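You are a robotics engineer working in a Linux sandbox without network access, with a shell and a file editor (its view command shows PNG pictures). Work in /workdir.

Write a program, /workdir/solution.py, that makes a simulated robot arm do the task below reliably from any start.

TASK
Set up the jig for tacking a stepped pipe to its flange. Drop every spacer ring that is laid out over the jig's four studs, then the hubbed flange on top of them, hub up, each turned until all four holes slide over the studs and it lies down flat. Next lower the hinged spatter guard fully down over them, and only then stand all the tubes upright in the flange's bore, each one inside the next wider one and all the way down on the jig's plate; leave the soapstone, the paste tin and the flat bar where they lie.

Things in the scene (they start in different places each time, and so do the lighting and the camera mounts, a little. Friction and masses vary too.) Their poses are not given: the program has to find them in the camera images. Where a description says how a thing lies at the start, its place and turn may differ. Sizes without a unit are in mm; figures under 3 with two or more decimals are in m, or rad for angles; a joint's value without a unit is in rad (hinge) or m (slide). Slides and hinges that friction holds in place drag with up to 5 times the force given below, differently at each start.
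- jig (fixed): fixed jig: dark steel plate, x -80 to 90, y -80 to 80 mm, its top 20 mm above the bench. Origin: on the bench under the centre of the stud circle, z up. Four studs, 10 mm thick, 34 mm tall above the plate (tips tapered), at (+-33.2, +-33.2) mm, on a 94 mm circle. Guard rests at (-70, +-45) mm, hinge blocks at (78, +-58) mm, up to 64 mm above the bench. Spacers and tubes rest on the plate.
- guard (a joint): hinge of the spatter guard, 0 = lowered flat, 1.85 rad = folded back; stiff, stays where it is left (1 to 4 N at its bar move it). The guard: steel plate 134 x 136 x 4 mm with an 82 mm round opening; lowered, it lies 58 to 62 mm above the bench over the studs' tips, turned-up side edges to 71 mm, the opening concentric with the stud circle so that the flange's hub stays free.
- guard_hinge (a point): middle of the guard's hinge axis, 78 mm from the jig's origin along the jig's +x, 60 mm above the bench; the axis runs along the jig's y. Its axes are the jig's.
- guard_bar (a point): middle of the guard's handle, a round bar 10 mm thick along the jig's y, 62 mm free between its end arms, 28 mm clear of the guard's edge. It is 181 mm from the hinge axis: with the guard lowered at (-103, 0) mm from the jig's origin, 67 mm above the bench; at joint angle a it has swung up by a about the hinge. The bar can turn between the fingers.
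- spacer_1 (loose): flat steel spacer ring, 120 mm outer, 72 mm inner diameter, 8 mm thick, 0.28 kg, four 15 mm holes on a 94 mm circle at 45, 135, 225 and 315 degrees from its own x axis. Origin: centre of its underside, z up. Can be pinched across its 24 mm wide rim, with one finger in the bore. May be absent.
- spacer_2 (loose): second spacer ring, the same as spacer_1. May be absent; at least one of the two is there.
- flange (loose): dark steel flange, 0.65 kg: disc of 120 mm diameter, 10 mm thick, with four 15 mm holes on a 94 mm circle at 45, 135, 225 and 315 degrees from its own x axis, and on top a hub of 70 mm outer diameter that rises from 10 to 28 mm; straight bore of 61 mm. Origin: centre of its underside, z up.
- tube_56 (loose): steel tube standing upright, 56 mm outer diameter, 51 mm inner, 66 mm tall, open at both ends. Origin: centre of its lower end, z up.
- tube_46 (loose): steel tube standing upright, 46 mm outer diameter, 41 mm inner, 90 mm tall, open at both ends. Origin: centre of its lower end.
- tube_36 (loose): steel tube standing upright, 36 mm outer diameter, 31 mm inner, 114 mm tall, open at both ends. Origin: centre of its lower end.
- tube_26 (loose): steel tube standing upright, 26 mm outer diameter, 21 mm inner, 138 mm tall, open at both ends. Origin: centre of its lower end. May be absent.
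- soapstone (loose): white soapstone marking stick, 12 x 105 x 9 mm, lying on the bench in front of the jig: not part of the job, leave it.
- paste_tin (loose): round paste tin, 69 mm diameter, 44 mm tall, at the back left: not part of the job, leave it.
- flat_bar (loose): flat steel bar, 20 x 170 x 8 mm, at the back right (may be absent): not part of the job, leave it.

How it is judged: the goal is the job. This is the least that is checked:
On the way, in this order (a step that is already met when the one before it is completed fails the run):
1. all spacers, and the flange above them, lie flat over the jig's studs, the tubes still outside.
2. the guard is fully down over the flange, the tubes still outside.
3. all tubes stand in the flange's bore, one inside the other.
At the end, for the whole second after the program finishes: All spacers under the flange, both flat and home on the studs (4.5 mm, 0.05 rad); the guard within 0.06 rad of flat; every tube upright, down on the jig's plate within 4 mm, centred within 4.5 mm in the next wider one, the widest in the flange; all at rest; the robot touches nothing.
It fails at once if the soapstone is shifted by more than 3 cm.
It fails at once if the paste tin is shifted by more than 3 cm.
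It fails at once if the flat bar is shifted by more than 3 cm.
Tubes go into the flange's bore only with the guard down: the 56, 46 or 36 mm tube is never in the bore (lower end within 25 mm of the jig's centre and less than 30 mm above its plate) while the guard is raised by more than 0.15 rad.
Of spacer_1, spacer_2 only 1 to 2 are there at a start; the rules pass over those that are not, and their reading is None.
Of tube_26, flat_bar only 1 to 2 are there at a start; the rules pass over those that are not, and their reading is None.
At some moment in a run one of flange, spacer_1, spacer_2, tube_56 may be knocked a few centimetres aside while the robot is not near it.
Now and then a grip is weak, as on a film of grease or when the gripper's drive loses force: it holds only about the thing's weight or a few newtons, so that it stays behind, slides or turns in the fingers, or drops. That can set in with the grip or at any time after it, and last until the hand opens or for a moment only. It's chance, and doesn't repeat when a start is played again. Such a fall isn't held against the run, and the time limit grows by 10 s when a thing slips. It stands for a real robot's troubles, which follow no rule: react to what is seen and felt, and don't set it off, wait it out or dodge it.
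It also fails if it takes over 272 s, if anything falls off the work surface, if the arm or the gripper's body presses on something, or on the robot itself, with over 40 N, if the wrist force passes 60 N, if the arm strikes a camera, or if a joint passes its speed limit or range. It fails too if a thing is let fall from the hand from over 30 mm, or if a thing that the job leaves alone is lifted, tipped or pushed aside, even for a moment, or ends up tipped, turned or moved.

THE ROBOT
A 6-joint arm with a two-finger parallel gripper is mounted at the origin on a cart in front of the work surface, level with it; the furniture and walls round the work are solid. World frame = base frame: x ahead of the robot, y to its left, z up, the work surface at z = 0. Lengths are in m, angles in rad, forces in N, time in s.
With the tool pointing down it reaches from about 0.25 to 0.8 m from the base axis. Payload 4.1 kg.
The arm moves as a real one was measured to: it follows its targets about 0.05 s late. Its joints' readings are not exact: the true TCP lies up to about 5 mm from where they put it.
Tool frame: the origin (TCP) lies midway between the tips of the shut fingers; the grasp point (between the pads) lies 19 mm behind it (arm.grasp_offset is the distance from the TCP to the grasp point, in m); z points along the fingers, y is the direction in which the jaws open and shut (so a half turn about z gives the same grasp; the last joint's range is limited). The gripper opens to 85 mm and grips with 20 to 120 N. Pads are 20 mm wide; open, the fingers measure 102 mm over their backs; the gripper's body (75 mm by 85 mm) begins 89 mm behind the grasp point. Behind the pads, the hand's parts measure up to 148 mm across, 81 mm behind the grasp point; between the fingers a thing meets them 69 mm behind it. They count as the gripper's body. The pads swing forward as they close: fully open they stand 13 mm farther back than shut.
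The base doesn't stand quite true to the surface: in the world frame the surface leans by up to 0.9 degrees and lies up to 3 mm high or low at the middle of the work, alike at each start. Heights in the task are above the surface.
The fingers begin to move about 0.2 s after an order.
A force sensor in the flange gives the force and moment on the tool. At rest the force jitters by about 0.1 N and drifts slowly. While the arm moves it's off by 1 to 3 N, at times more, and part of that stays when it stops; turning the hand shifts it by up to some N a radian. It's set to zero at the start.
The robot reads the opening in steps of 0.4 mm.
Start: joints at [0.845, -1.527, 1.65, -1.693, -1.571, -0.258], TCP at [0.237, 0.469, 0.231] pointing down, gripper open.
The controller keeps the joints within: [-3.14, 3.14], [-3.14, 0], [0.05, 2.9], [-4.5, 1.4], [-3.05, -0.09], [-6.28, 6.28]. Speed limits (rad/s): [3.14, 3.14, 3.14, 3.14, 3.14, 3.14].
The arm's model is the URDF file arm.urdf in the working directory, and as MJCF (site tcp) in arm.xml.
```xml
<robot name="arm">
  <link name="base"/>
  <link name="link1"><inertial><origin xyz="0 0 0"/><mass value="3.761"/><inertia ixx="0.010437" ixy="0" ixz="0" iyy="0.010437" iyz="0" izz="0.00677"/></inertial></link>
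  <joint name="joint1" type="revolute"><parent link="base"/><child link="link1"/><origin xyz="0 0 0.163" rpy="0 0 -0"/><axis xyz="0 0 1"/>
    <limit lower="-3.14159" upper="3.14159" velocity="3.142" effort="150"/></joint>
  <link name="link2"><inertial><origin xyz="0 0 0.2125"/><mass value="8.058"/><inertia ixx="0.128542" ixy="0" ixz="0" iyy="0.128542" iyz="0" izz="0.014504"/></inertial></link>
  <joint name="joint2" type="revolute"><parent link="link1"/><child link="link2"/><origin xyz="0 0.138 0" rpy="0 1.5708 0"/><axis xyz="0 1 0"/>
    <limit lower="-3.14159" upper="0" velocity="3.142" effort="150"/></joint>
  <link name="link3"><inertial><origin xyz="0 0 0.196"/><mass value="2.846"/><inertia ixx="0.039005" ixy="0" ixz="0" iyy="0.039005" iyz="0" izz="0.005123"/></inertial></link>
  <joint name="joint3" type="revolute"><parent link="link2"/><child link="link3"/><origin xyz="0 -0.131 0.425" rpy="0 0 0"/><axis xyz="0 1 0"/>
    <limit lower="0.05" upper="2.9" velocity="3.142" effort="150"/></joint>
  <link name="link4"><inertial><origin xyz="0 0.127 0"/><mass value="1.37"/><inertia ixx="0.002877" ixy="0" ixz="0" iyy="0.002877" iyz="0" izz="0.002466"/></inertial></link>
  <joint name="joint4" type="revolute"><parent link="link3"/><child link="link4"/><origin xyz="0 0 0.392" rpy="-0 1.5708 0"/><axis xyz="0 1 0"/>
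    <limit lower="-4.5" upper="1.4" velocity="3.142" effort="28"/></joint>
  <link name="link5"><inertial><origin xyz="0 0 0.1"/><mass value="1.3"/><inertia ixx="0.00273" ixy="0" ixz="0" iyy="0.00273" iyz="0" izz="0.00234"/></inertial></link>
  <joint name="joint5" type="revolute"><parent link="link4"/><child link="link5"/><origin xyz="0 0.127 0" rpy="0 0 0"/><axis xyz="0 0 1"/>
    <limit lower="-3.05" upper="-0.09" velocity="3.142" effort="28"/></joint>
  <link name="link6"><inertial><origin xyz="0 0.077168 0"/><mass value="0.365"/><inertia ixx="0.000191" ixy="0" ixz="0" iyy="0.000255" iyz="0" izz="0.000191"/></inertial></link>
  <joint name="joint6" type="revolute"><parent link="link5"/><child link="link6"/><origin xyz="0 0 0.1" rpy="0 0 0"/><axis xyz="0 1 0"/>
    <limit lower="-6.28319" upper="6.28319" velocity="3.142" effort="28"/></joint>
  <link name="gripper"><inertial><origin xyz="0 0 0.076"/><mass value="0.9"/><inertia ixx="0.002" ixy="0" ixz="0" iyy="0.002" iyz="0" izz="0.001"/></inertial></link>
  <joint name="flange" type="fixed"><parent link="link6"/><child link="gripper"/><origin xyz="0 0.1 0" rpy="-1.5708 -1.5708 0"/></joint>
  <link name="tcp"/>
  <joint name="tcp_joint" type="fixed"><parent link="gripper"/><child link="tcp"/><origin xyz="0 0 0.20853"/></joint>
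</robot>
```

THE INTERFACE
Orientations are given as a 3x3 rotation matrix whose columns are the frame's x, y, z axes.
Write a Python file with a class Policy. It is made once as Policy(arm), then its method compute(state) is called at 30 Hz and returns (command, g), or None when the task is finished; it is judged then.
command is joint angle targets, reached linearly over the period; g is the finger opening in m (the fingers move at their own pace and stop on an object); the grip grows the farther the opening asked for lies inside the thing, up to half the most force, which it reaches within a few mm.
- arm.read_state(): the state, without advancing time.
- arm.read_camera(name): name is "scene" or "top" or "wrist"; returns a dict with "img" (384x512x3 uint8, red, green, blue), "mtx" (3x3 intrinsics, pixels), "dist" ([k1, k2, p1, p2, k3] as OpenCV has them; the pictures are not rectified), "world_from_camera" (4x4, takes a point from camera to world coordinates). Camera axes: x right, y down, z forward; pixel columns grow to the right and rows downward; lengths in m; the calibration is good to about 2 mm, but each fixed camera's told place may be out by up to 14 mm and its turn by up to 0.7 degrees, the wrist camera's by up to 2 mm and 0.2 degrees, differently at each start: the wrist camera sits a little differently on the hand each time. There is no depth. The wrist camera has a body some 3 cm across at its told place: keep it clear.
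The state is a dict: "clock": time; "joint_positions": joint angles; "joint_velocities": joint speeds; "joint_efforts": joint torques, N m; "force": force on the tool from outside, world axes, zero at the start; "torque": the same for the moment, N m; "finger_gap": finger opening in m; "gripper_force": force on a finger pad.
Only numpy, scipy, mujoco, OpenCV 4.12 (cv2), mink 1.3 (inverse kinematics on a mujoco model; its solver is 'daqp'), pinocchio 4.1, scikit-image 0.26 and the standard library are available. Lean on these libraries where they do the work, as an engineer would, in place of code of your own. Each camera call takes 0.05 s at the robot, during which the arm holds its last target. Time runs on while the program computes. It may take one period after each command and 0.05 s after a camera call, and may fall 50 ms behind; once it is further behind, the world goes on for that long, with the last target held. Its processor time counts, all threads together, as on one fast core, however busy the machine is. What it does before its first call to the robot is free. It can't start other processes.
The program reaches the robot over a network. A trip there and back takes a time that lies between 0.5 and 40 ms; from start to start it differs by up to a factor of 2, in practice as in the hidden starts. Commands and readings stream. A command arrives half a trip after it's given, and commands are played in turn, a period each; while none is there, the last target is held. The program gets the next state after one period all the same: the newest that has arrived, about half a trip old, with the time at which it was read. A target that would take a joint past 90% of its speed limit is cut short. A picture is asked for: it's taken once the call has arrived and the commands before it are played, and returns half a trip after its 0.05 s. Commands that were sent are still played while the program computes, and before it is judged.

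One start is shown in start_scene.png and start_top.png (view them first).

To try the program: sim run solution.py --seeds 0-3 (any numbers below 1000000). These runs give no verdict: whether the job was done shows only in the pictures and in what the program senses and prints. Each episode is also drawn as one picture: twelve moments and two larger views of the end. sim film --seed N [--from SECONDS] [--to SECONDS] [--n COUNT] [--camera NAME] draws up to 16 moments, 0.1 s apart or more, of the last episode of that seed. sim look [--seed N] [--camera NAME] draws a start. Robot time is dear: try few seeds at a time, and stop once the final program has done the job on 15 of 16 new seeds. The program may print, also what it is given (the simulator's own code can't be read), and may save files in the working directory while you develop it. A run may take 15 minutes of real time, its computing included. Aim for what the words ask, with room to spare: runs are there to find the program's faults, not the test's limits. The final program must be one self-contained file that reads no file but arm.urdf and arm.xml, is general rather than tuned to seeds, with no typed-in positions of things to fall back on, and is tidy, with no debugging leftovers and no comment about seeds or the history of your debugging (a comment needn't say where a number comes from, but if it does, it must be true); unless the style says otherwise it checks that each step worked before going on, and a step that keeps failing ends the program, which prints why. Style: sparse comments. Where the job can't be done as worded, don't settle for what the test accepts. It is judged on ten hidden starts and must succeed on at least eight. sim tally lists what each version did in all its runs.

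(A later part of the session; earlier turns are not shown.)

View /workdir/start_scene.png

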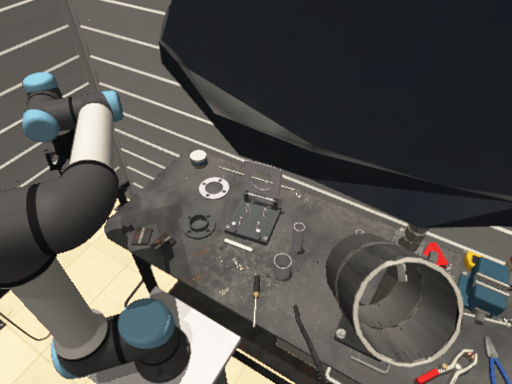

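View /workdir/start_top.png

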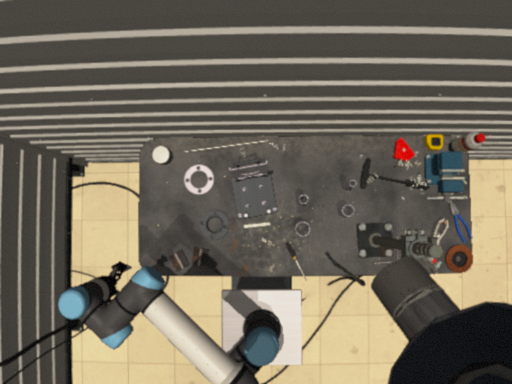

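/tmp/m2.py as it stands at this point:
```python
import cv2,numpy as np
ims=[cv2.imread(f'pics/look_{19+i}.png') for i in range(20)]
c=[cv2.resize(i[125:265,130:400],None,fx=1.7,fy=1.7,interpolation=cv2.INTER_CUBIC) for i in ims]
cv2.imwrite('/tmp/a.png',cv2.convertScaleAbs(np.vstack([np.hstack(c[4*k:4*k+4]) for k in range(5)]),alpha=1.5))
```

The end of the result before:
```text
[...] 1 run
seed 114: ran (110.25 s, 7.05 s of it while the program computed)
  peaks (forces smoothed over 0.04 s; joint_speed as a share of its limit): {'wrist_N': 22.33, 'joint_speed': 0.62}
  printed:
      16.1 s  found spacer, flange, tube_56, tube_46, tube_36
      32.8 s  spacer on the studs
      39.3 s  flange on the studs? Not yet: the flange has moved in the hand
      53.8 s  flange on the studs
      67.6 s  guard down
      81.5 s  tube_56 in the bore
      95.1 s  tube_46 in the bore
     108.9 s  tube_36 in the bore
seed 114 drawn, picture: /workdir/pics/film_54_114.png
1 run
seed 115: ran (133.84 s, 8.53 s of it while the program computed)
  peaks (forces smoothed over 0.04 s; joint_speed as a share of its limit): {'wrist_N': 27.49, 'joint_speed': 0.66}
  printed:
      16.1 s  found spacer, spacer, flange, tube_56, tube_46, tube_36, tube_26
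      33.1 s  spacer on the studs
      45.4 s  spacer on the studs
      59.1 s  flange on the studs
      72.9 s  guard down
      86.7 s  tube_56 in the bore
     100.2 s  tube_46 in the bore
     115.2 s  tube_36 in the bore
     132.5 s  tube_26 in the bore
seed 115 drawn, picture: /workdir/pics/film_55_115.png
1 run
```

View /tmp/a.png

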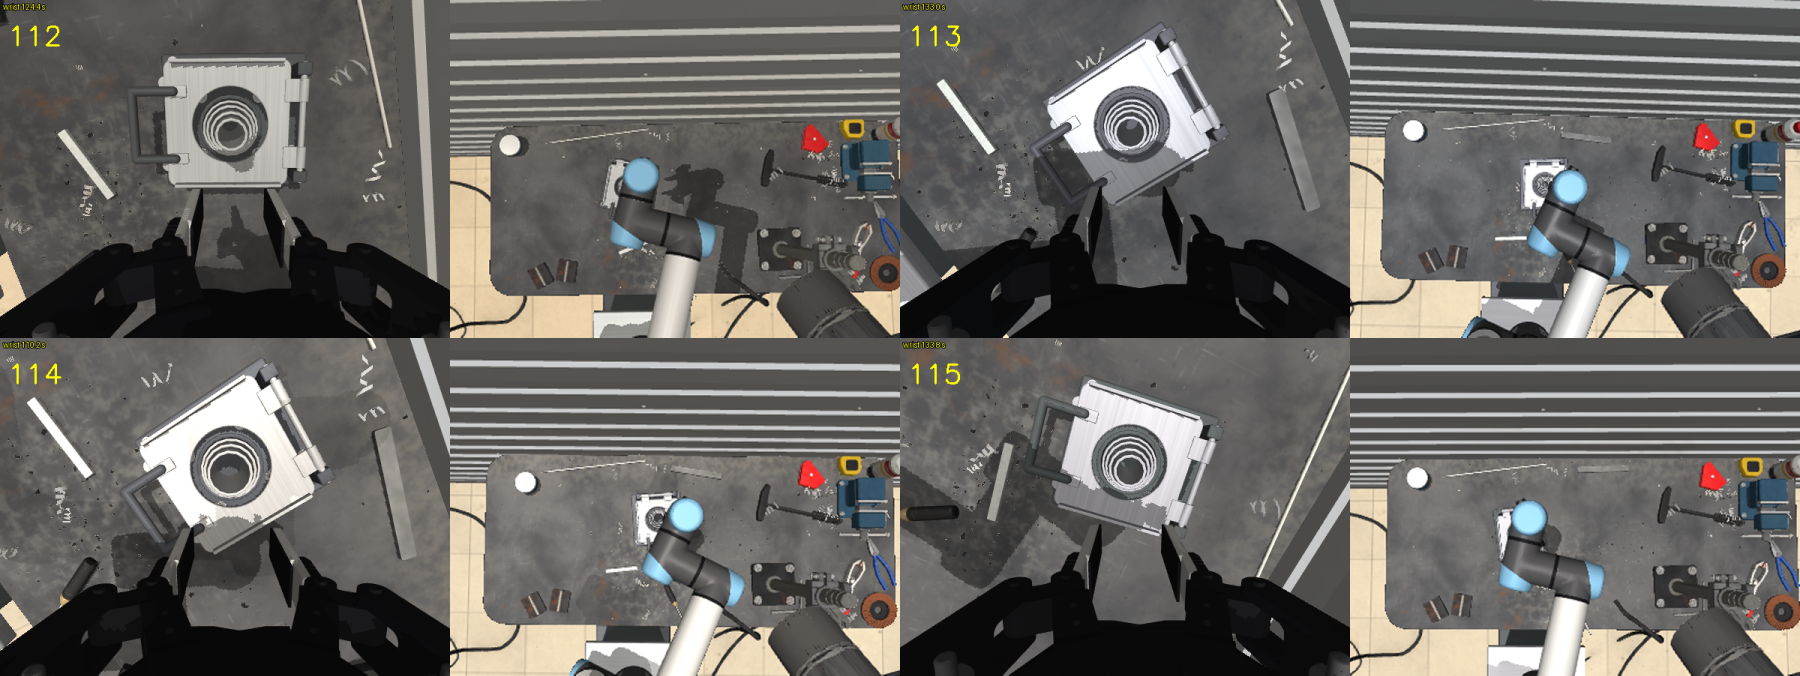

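```bash
cd /workdir; for s in 100 102 110 114; do sim look --seed $s --camera top; done > /tmp/l.txt; cat /tmp/l.txt; python - <<'EOF'
import re,cv2,numpy as np
ims=[cv2.imread(p) for p in re.findall(r'(/\S+\.png)',open('/tmp/l.txt').read())]
ims=[cv2.resize(a[int(.3*a.shape[0]):int(.75*a.shape[0]),int(.25*a.shape[1]):int(.9*a.shape[1])],(880,460),interpolation=cv2.INTER_CUBIC) for a in ims]
cv2.imwrite('/tmp/a.png',np.vstack([np.hstack(ims[:2]),np.hstack(ims[2:])]))
EOF
sim tally | tail -40; grep -n "open(\|from_xml\|^import\|^from" solution.py; grep -n "#" solution.py | grep -v -- "----"
```

View /tmp/a.png

```text
picture: /workdir/pics/look_39.png
picture: /workdir/pics/look_40.png
picture: /workdir/pics/look_41.png
picture: /workdir/pics/look_42.png
versions 1-8: 18 runs
version 9, dev/x1.py: 1 runs, on seeds 7; peak wrist force 26 N, highest fall 4 mm, largest shift of a thing to be left alone 0 mm
version 10, dev/run.py: 2 runs, on seeds 3,6; peak wrist force 23 N, highest fall 0 mm, largest shift of a thing to be left alone 0 mm
version 11, dev/run.py: 8 runs, on seeds 3,7,12-17; peak wrist force 36 N, highest fall 1 mm, largest shift of a thing to be left alone 0 mm
version 12, dev/x2.py: 1 runs, on seeds 6; peak wrist force 21 N, highest fall 0 mm, largest shift of a thing to be left alone 0 mm
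version 13, dev/run.py: 2 runs, on seeds 12,17; peak wrist force 22 N, highest fall 0 mm, largest shift of a thing to be left alone 0 mm
version 14, dev/x1.py: 1 runs, on seeds 1; peak wrist force 20 N, highest fall 4 mm, largest shift of a thing to be left alone 0 mm
version 15, dev/x1.py: 1 runs, on seeds 4; peak wrist force 22 N, highest fall 3 mm, largest shift of a thing to be left alone 0 mm
version 16, dev/run.py: 2 runs, on seeds 16,21; peak wrist force 23 N, highest fall 0 mm, largest shift of a thing to be left alone 0 mm
version 17, dev/x2.py: 1 runs, on seeds 6; peak wrist force 59 N, highest fall 6 mm, largest shift of a thing to be left alone 0 mm
version 18, dev/x1.py: 1 runs, on seeds 4; peak wrist force 22 N, highest fall 4 mm, largest shift of a thing to be left alone 0 mm
version 19, dev/x2.py: 1 runs, on seeds 6; peak wrist force 24 N, highest fall 5 mm, largest shift of a thing to be left alone 0 mm
version 20, solution.py as it stands: 16 runs, on seeds 100-115; peak wrist force 28 N, highest fall 0 mm, largest shift of a thing to be left alone 21 mm
6:from copy import copy
7:from dataclasses import dataclass
9:import cv2
10:import mink
11:import mujoco
12:import numpy as np
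13:from scipy import fft
14:from scipy.optimize import least_squares
15:from scipy.spatial.transform import Rotation
151:        self.config = mink.Configuration(mujoco.MjModel.from_xml_path("arm.xml"))
28:FIRM = 35.0  # pad force of a sound grip
29:ROOM = 0.02  # comfortable clearance
30:GOOD = {"spacer": 0.45, "flange": 0.36, "tube": 0.42}  # least edge support for a sighting
33:# The cell: where to search and look from, where things may be put down, and what to keep clear of.
39:FURNITURE = [  # cylinders (end, end, radius): the clamped pipe, its post, then low fittings on the bench
146:    # Capsules round the forearm and the wrist: body, two ends in its frame, radius.
277:    r = d / 2 - 0.25  # the tubes are faceted, which makes them look slightly narrower
291:        # Shadows leave the tint alone, so it shows dark steel where brightness does not.
332:            # A bright face outshines its own wall, but in shadow it can be darker than what lies behind it.
345:        # Where the wall under an edge faces the camera, its foot blurs the edge.
714:        # Rings count as taller while something is carried, so that it goes round them rather than over them.
853:            # A part that was knocked between pictures matches only in single ones.
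960:            # The finger tips feel for the bench beside a spacer, or for the flange's disc.
1049:            # The bore's rim could be taken for the tube's lower end, so look only for a slide along its axis.
```

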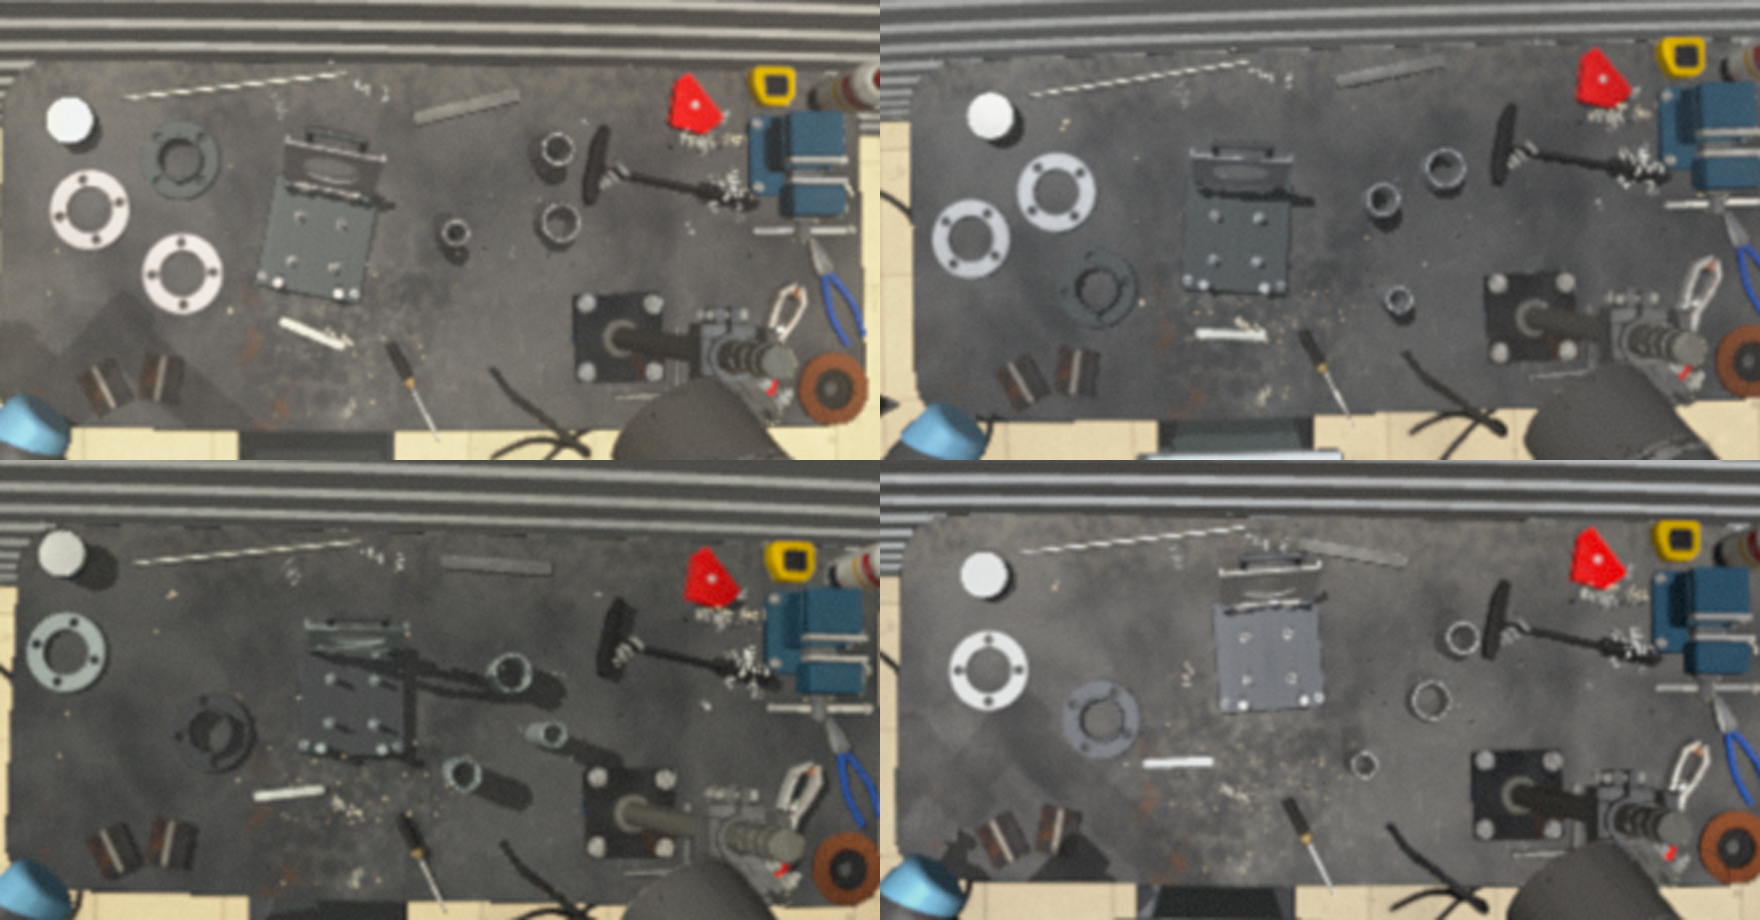

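```bash
cd /workdir; sim tally --help 2>&1 | head; sim film --help | head -20; for s in $(seq 100 115); do echo $s; done | xargs -P4 -I{} sh -c 'sim film --seed {} --from 0 --to 100 --n 4 --camera top > /tmp/f{}.txt'; cat /tmp/f100.txt; python -c "
import cv2,re;print(cv2.imread(re.search(r'/\S+png',open('/tmp/f100.txt').read()).group(0)).shape)"
```

```text
usage: sim tally [-h] [program]

positional arguments:
  program

options:
  -h, --help  show this help message and exit
usage: sim film [-h] [--seed SEED] [--from START] [--to STOP] [--n N]
                [--camera CAMERA]

options:
  -h, --help       show this help message and exit
  --seed SEED
  --from START
  --to STOP
  --n N
  --camera CAMERA
picture: /workdir/pics/part_3_100.png
(900, 1200, 3)
```

```bash
cd /workdir; sim tally solution.py; cat > dev/diff.py <<'EOF'
import cv2,re,sys,numpy as np
out=[]
for s in sys.argv[1:]:
    a=cv2.imread(re.search(r'/\S+png',open(f'/tmp/f{s}.txt').read()).group(0))
    A,B=a[:450,:600],a[450:,600:]
    g=lambda x:cv2.cvtColor(x,cv2.COLOR_BGR2GRAY)[150:335,160:420]
    d=cv2.resize(cv2.merge([g(B),g(B),g(A)]),None,fx=1.8,fy=1.8,interpolation=cv2.INTER_CUBIC); cv2.putText(d,s,(5,25),0,.8,(0,255,255),2); out.append(d)
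while len(out)%4: out.append(0*out[0])
cv2.imwrite('/tmp/a.png',np.vstack([np.hstack(out[i:i+4]) for i in range(0,len(out),4)]))
EOF
python dev/diff.py $(seq 100 115)
```

View /tmp/a.png

```text
versions 1-8: 18 runs
version 9, dev/x1.py: 1 runs, on seeds 7; peak wrist force 26 N, highest fall 4 mm, largest shift of a thing to be left alone 0 mm
version 10, dev/run.py: 2 runs, on seeds 3,6; peak wrist force 23 N, highest fall 0 mm, largest shift of a thing to be left alone 0 mm
version 11, dev/run.py: 8 runs, on seeds 3,7,12-17; peak wrist force 36 N, highest fall 1 mm, largest shift of a thing to be left alone 0 mm
version 12, dev/x2.py: 1 runs, on seeds 6; peak wrist force 21 N, highest fall 0 mm, largest shift of a thing to be left alone 0 mm
version 13, dev/run.py: 2 runs, on seeds 12,17; peak wrist force 22 N, highest fall 0 mm, largest shift of a thing to be left alone 0 mm
version 14, dev/x1.py: 1 runs, on seeds 1; peak wrist force 20 N, highest fall 4 mm, largest shift of a thing to be left alone 0 mm
version 15, dev/x1.py: 1 runs, on seeds 4; peak wrist force 22 N, highest fall 3 mm, largest shift of a thing to be left alone 0 mm
version 16, dev/run.py: 2 runs, on seeds 16,21; peak wrist force 23 N, highest fall 0 mm, largest shift of a thing to be left alone 0 mm
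version 17, dev/x2.py: 1 runs, on seeds 6; peak wrist force 59 N, highest fall 6 mm, largest shift of a thing to be left alone 0 mm
version 18, dev/x1.py: 1 runs, on seeds 4; peak wrist force 22 N, highest fall 4 mm, largest shift of a thing to be left alone 0 mm
version 19, dev/x2.py: 1 runs, on seeds 6; peak wrist force 24 N, highest fall 5 mm, largest shift of a thing to be left alone 0 mm
version 20, solution.py as it stands: 16 runs, on seeds 100-115; peak wrist force 28 N, highest fall 0 mm, largest shift of a thing to be left alone 21 mm
```

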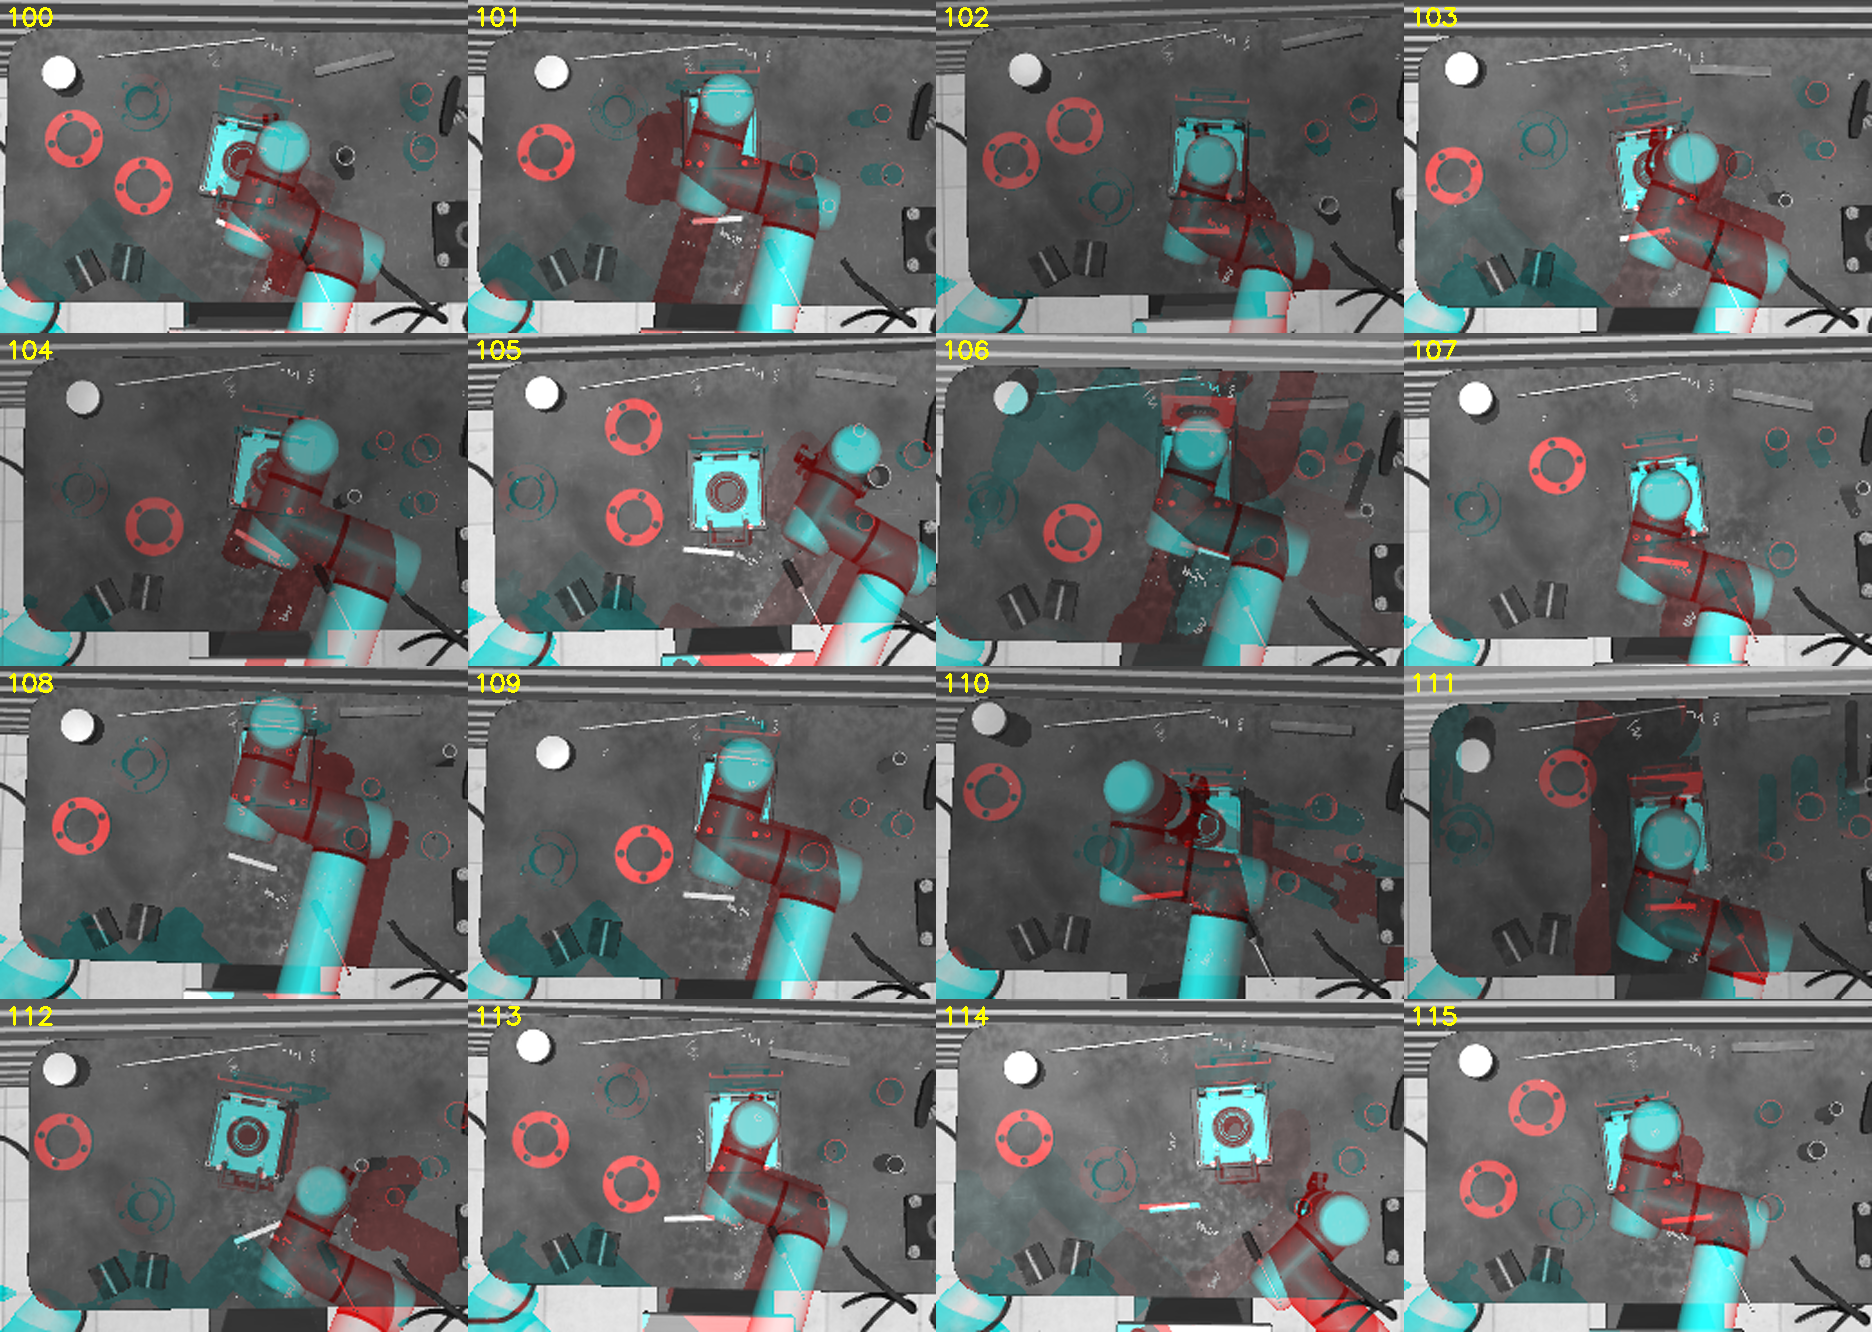

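```bash
cd /workdir; sim film --seed 114 --from 0 --to 56 --n 16 --camera top > /tmp/g1.txt;  sim film --seed 114 --from 35 --to 48 --n 16 --camera wrist > /tmp/g2.txt; cp $(grep -o '/\S*png' /tmp/g1.txt) /tmp/a.png; cp $(grep -o '/\S*png' /tmp/g2.txt) /tmp/b.png
```

View /tmp/a.png

View /tmp/b.png

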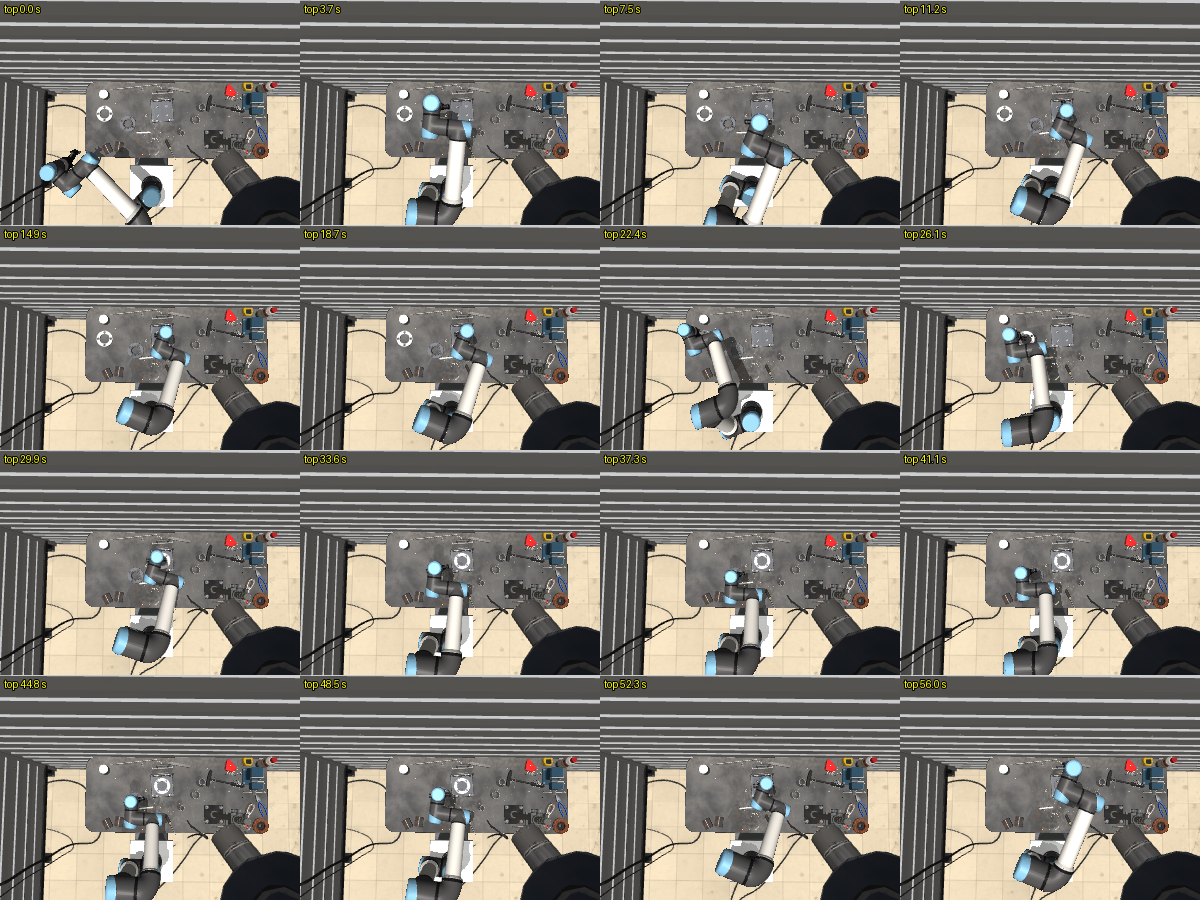

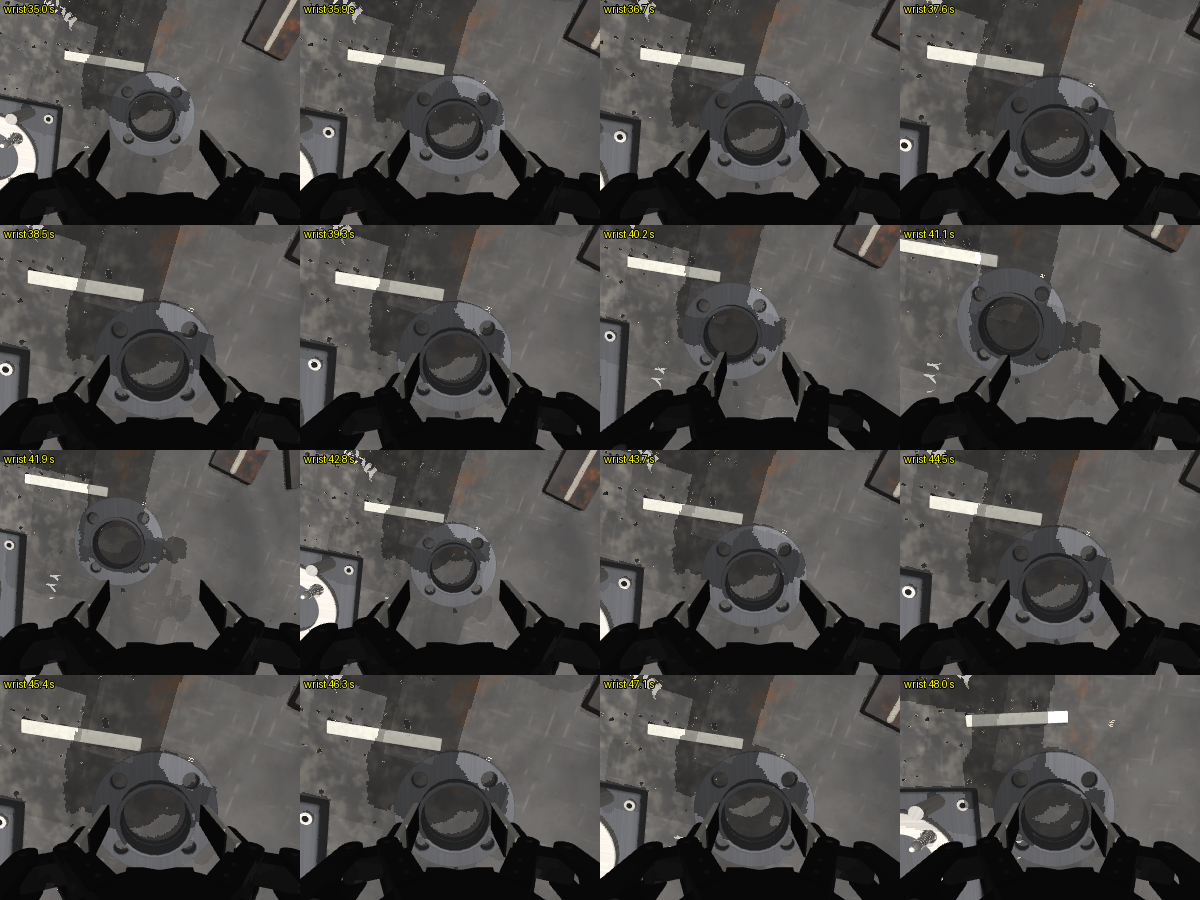

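```bash
cd /workdir; for r in "10 12" "12.5 14.5" "15 33"; do set -- $r; sim film --seed 114 --from $1 --to $2 --n 4 --camera top; done > /tmp/g1.txt; sim film --seed 114 --from 33 --to 109 --n 4 --camera top >> /tmp/g1.txt; python - <<'EOF'
import re,cv2,numpy as np
o=[]
for p in re.findall(r'/\S+png',open('/tmp/g1.txt').read()):
    a=cv2.imread(p)
    for y in (0,450):
        for x in (0,600):
            f=a[y:y+450,x:x+600]; c=cv2.resize(f[190:300,210:360],None,fx=3,fy=3,interpolation=cv2.INTER_CUBIC); c[:20,:90]=f[:20,:90]; o.append(c)
cv2.imwrite('/tmp/a.png',np.vstack([np.hstack(o[i:i+4]) for i in range(0,16,4)]))
EOF
```

View /tmp/a.png

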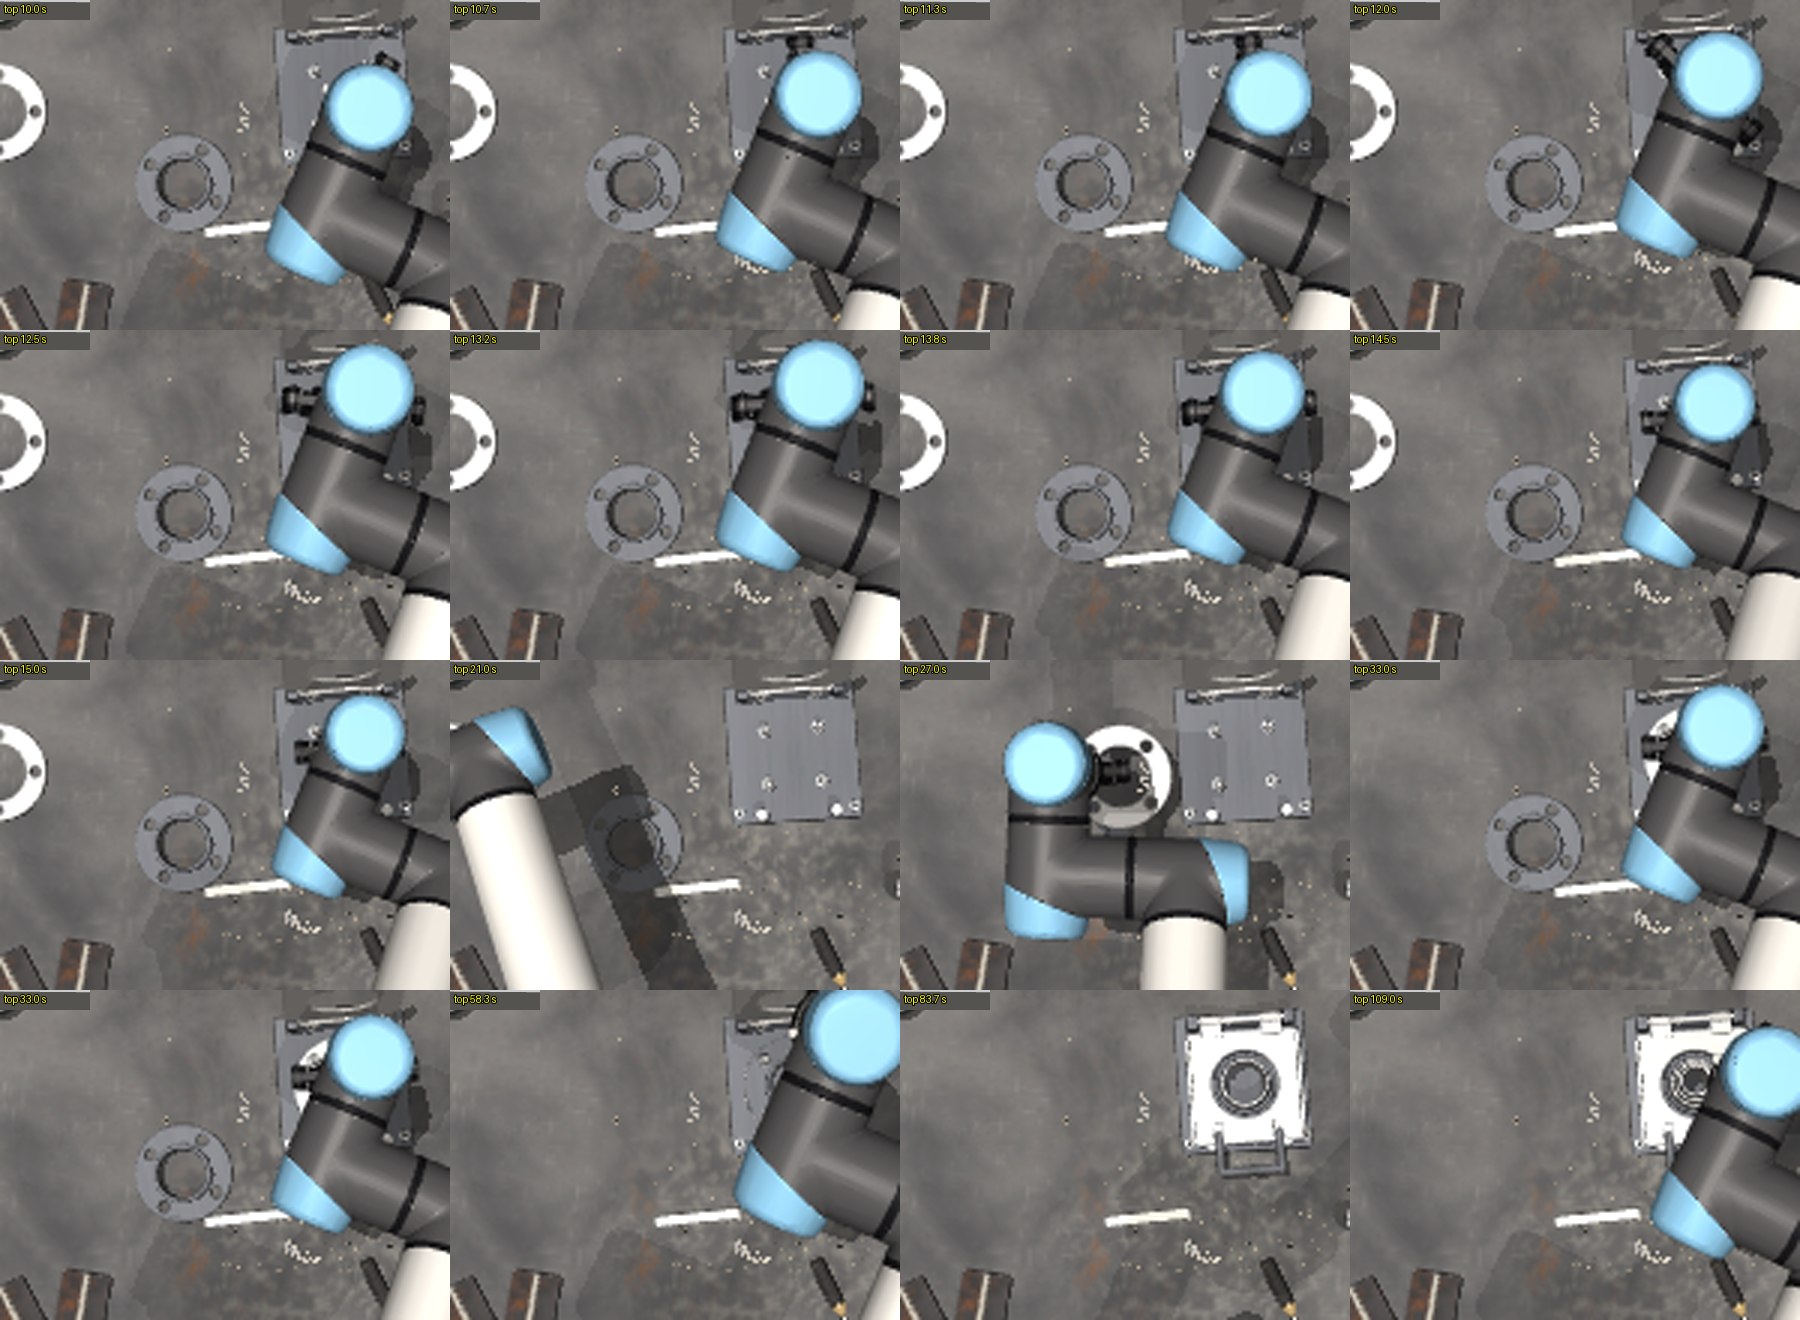

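```bash
cd /workdir; for r in "0 2.1" "2.8 4.9" "5.6 7.7" "8 9.8"; do set -- $r; sim film --seed 114 --from $1 --to $2 --n 4 --camera top; done > /tmp/g1.txt; python - <<'EOF'
import re,cv2,numpy as np
o=[]
for p in re.findall(r'/\S+png',open('/tmp/g1.txt').read()):
    a=cv2.imread(p)
    for y in (0,450):
        for x in (0,600):
            f=a[y:y+450,x:x+600]; c=cv2.resize(f[190:300,210:360],None,fx=3,fy=3,interpolation=cv2.INTER_CUBIC); c[:20,:90]=f[:20,:90]; o.append(c)
cv2.imwrite('/tmp/b.png',np.vstack([np.hstack(o[i:i+4]) for i in range(0,16,4)]))
EOF
for s in $(seq 100 115); do t=$(grep "in the bore" dev/fin$s.txt | tail -2 | head -1 | awk '{print $1+3}'); echo "$s $t"; done | xargs -P4 -L1 sh -c 'sim film --seed $0 --from 0 --to $1 --n 4 --camera top > /tmp/f$0.txt'; python dev/diff.py $(seq 100 115)
```

View /tmp/b.png

View /tmp/a.png

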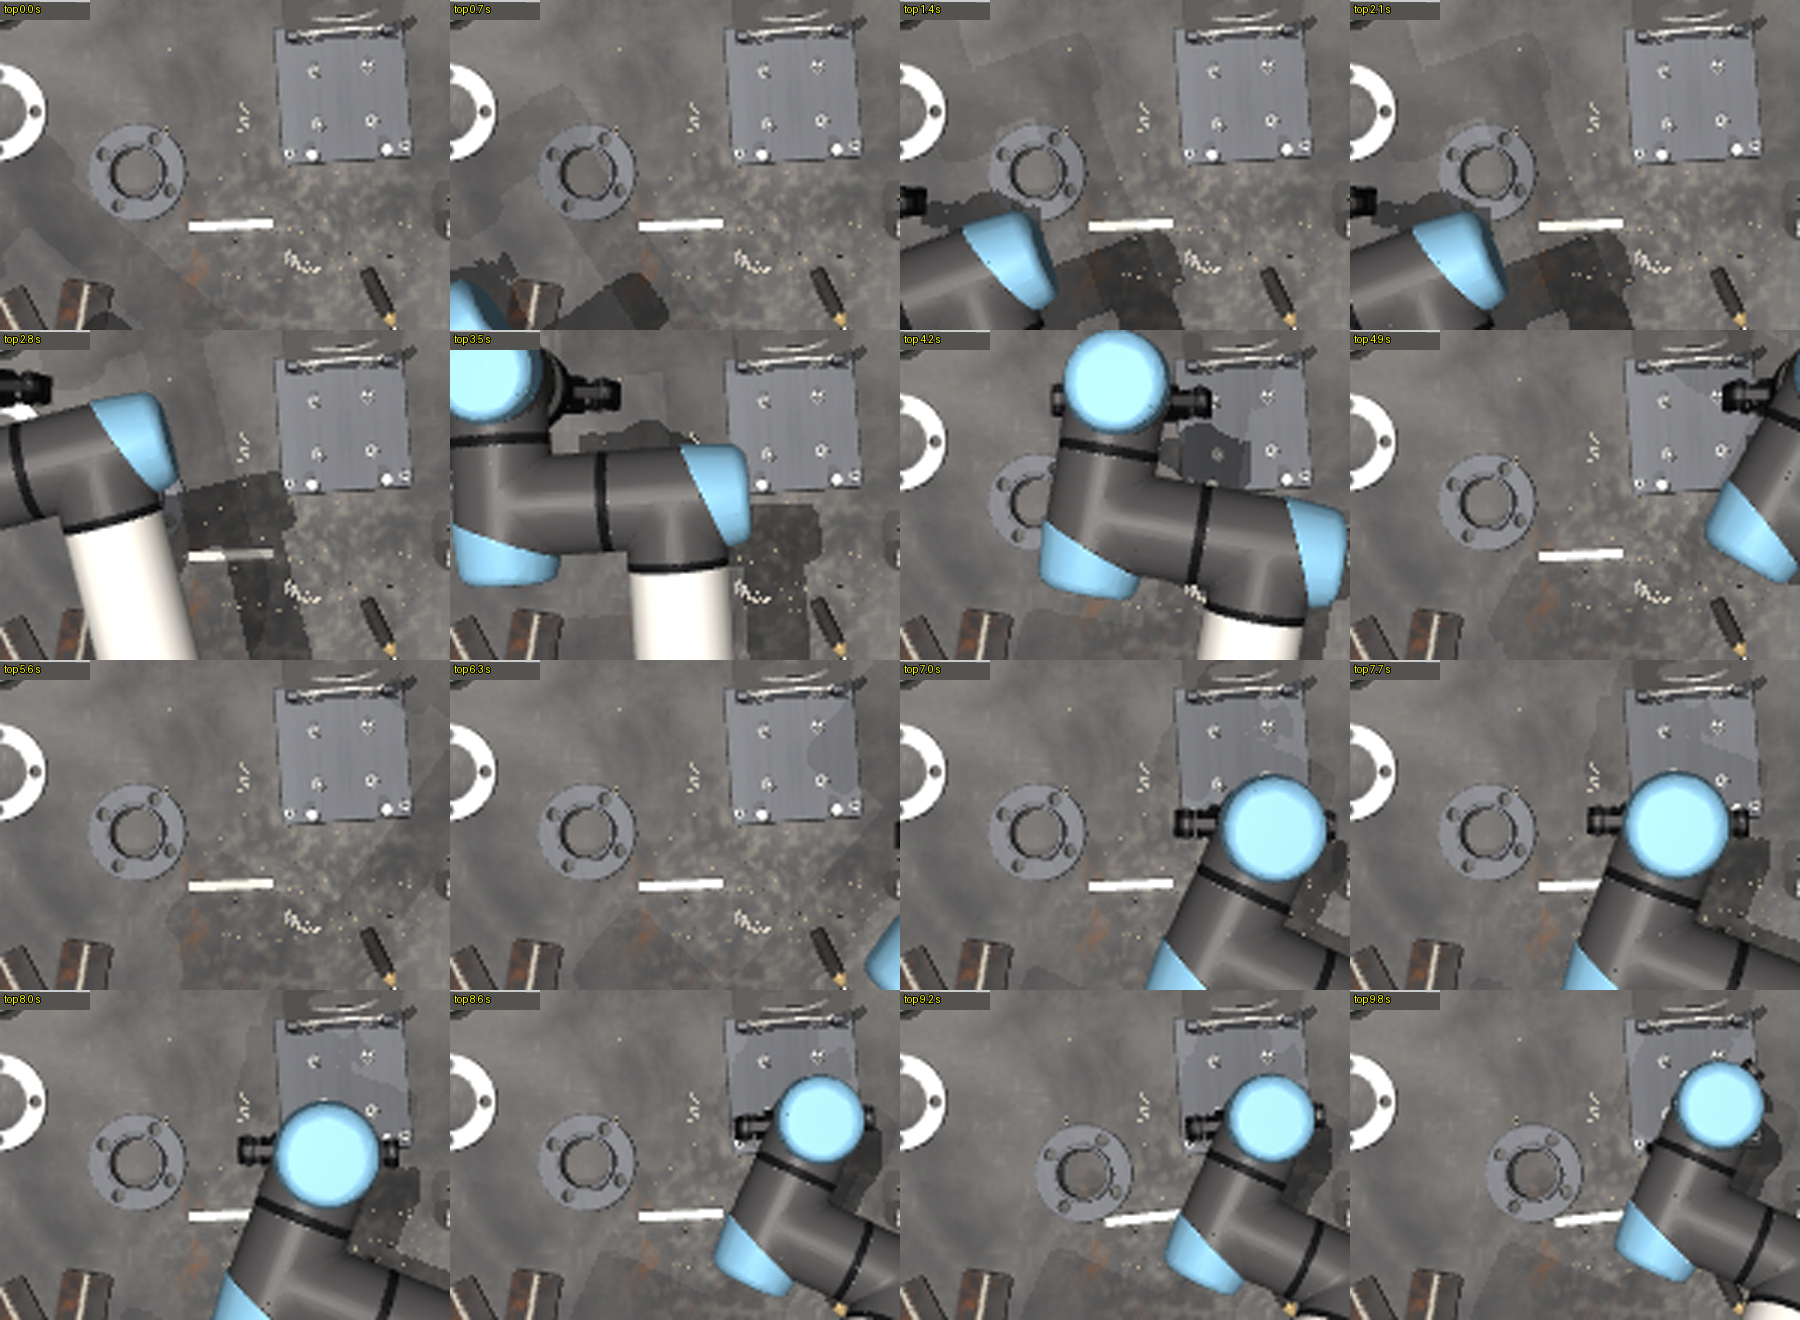

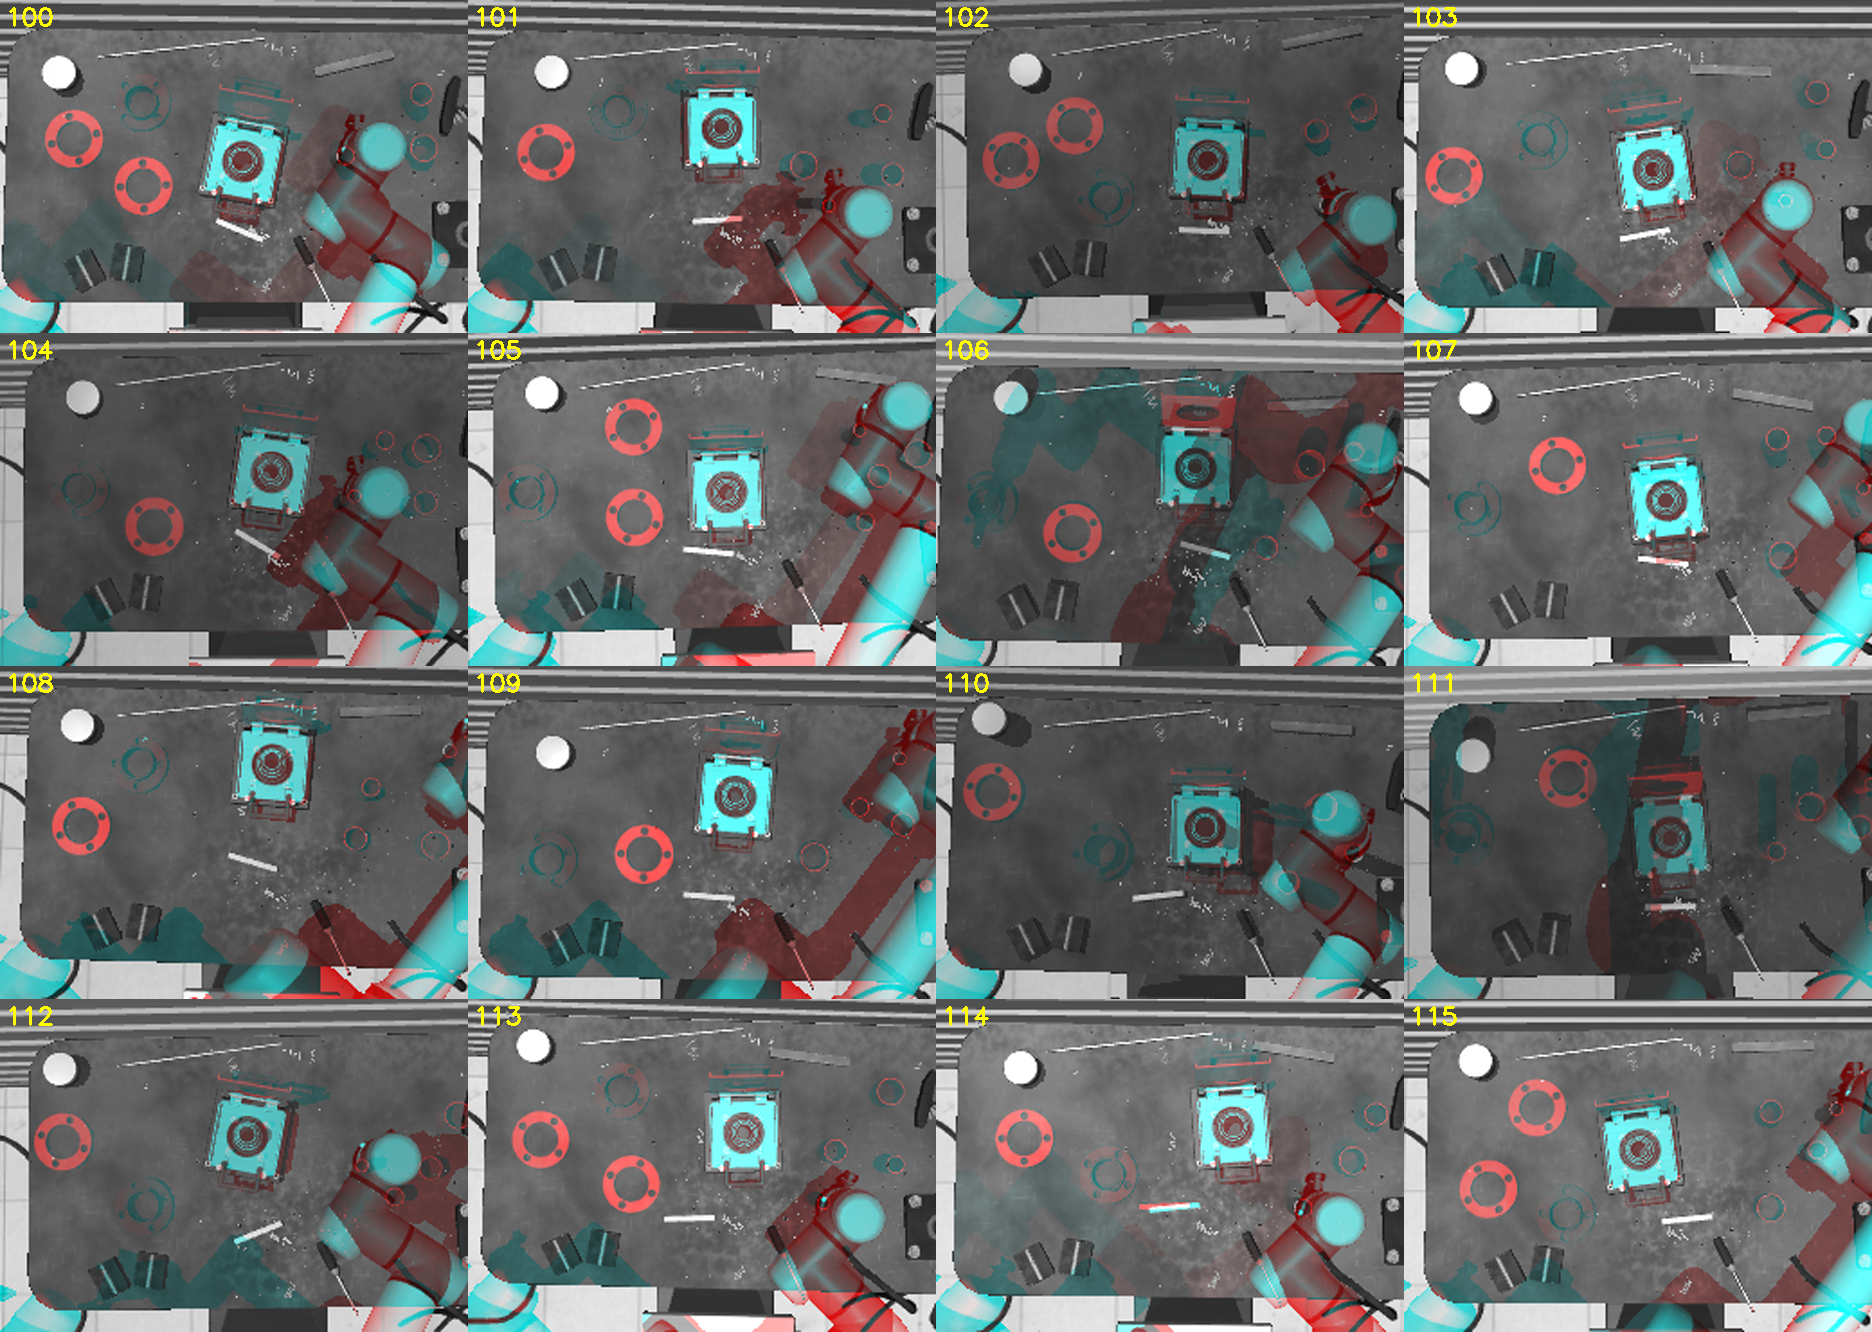

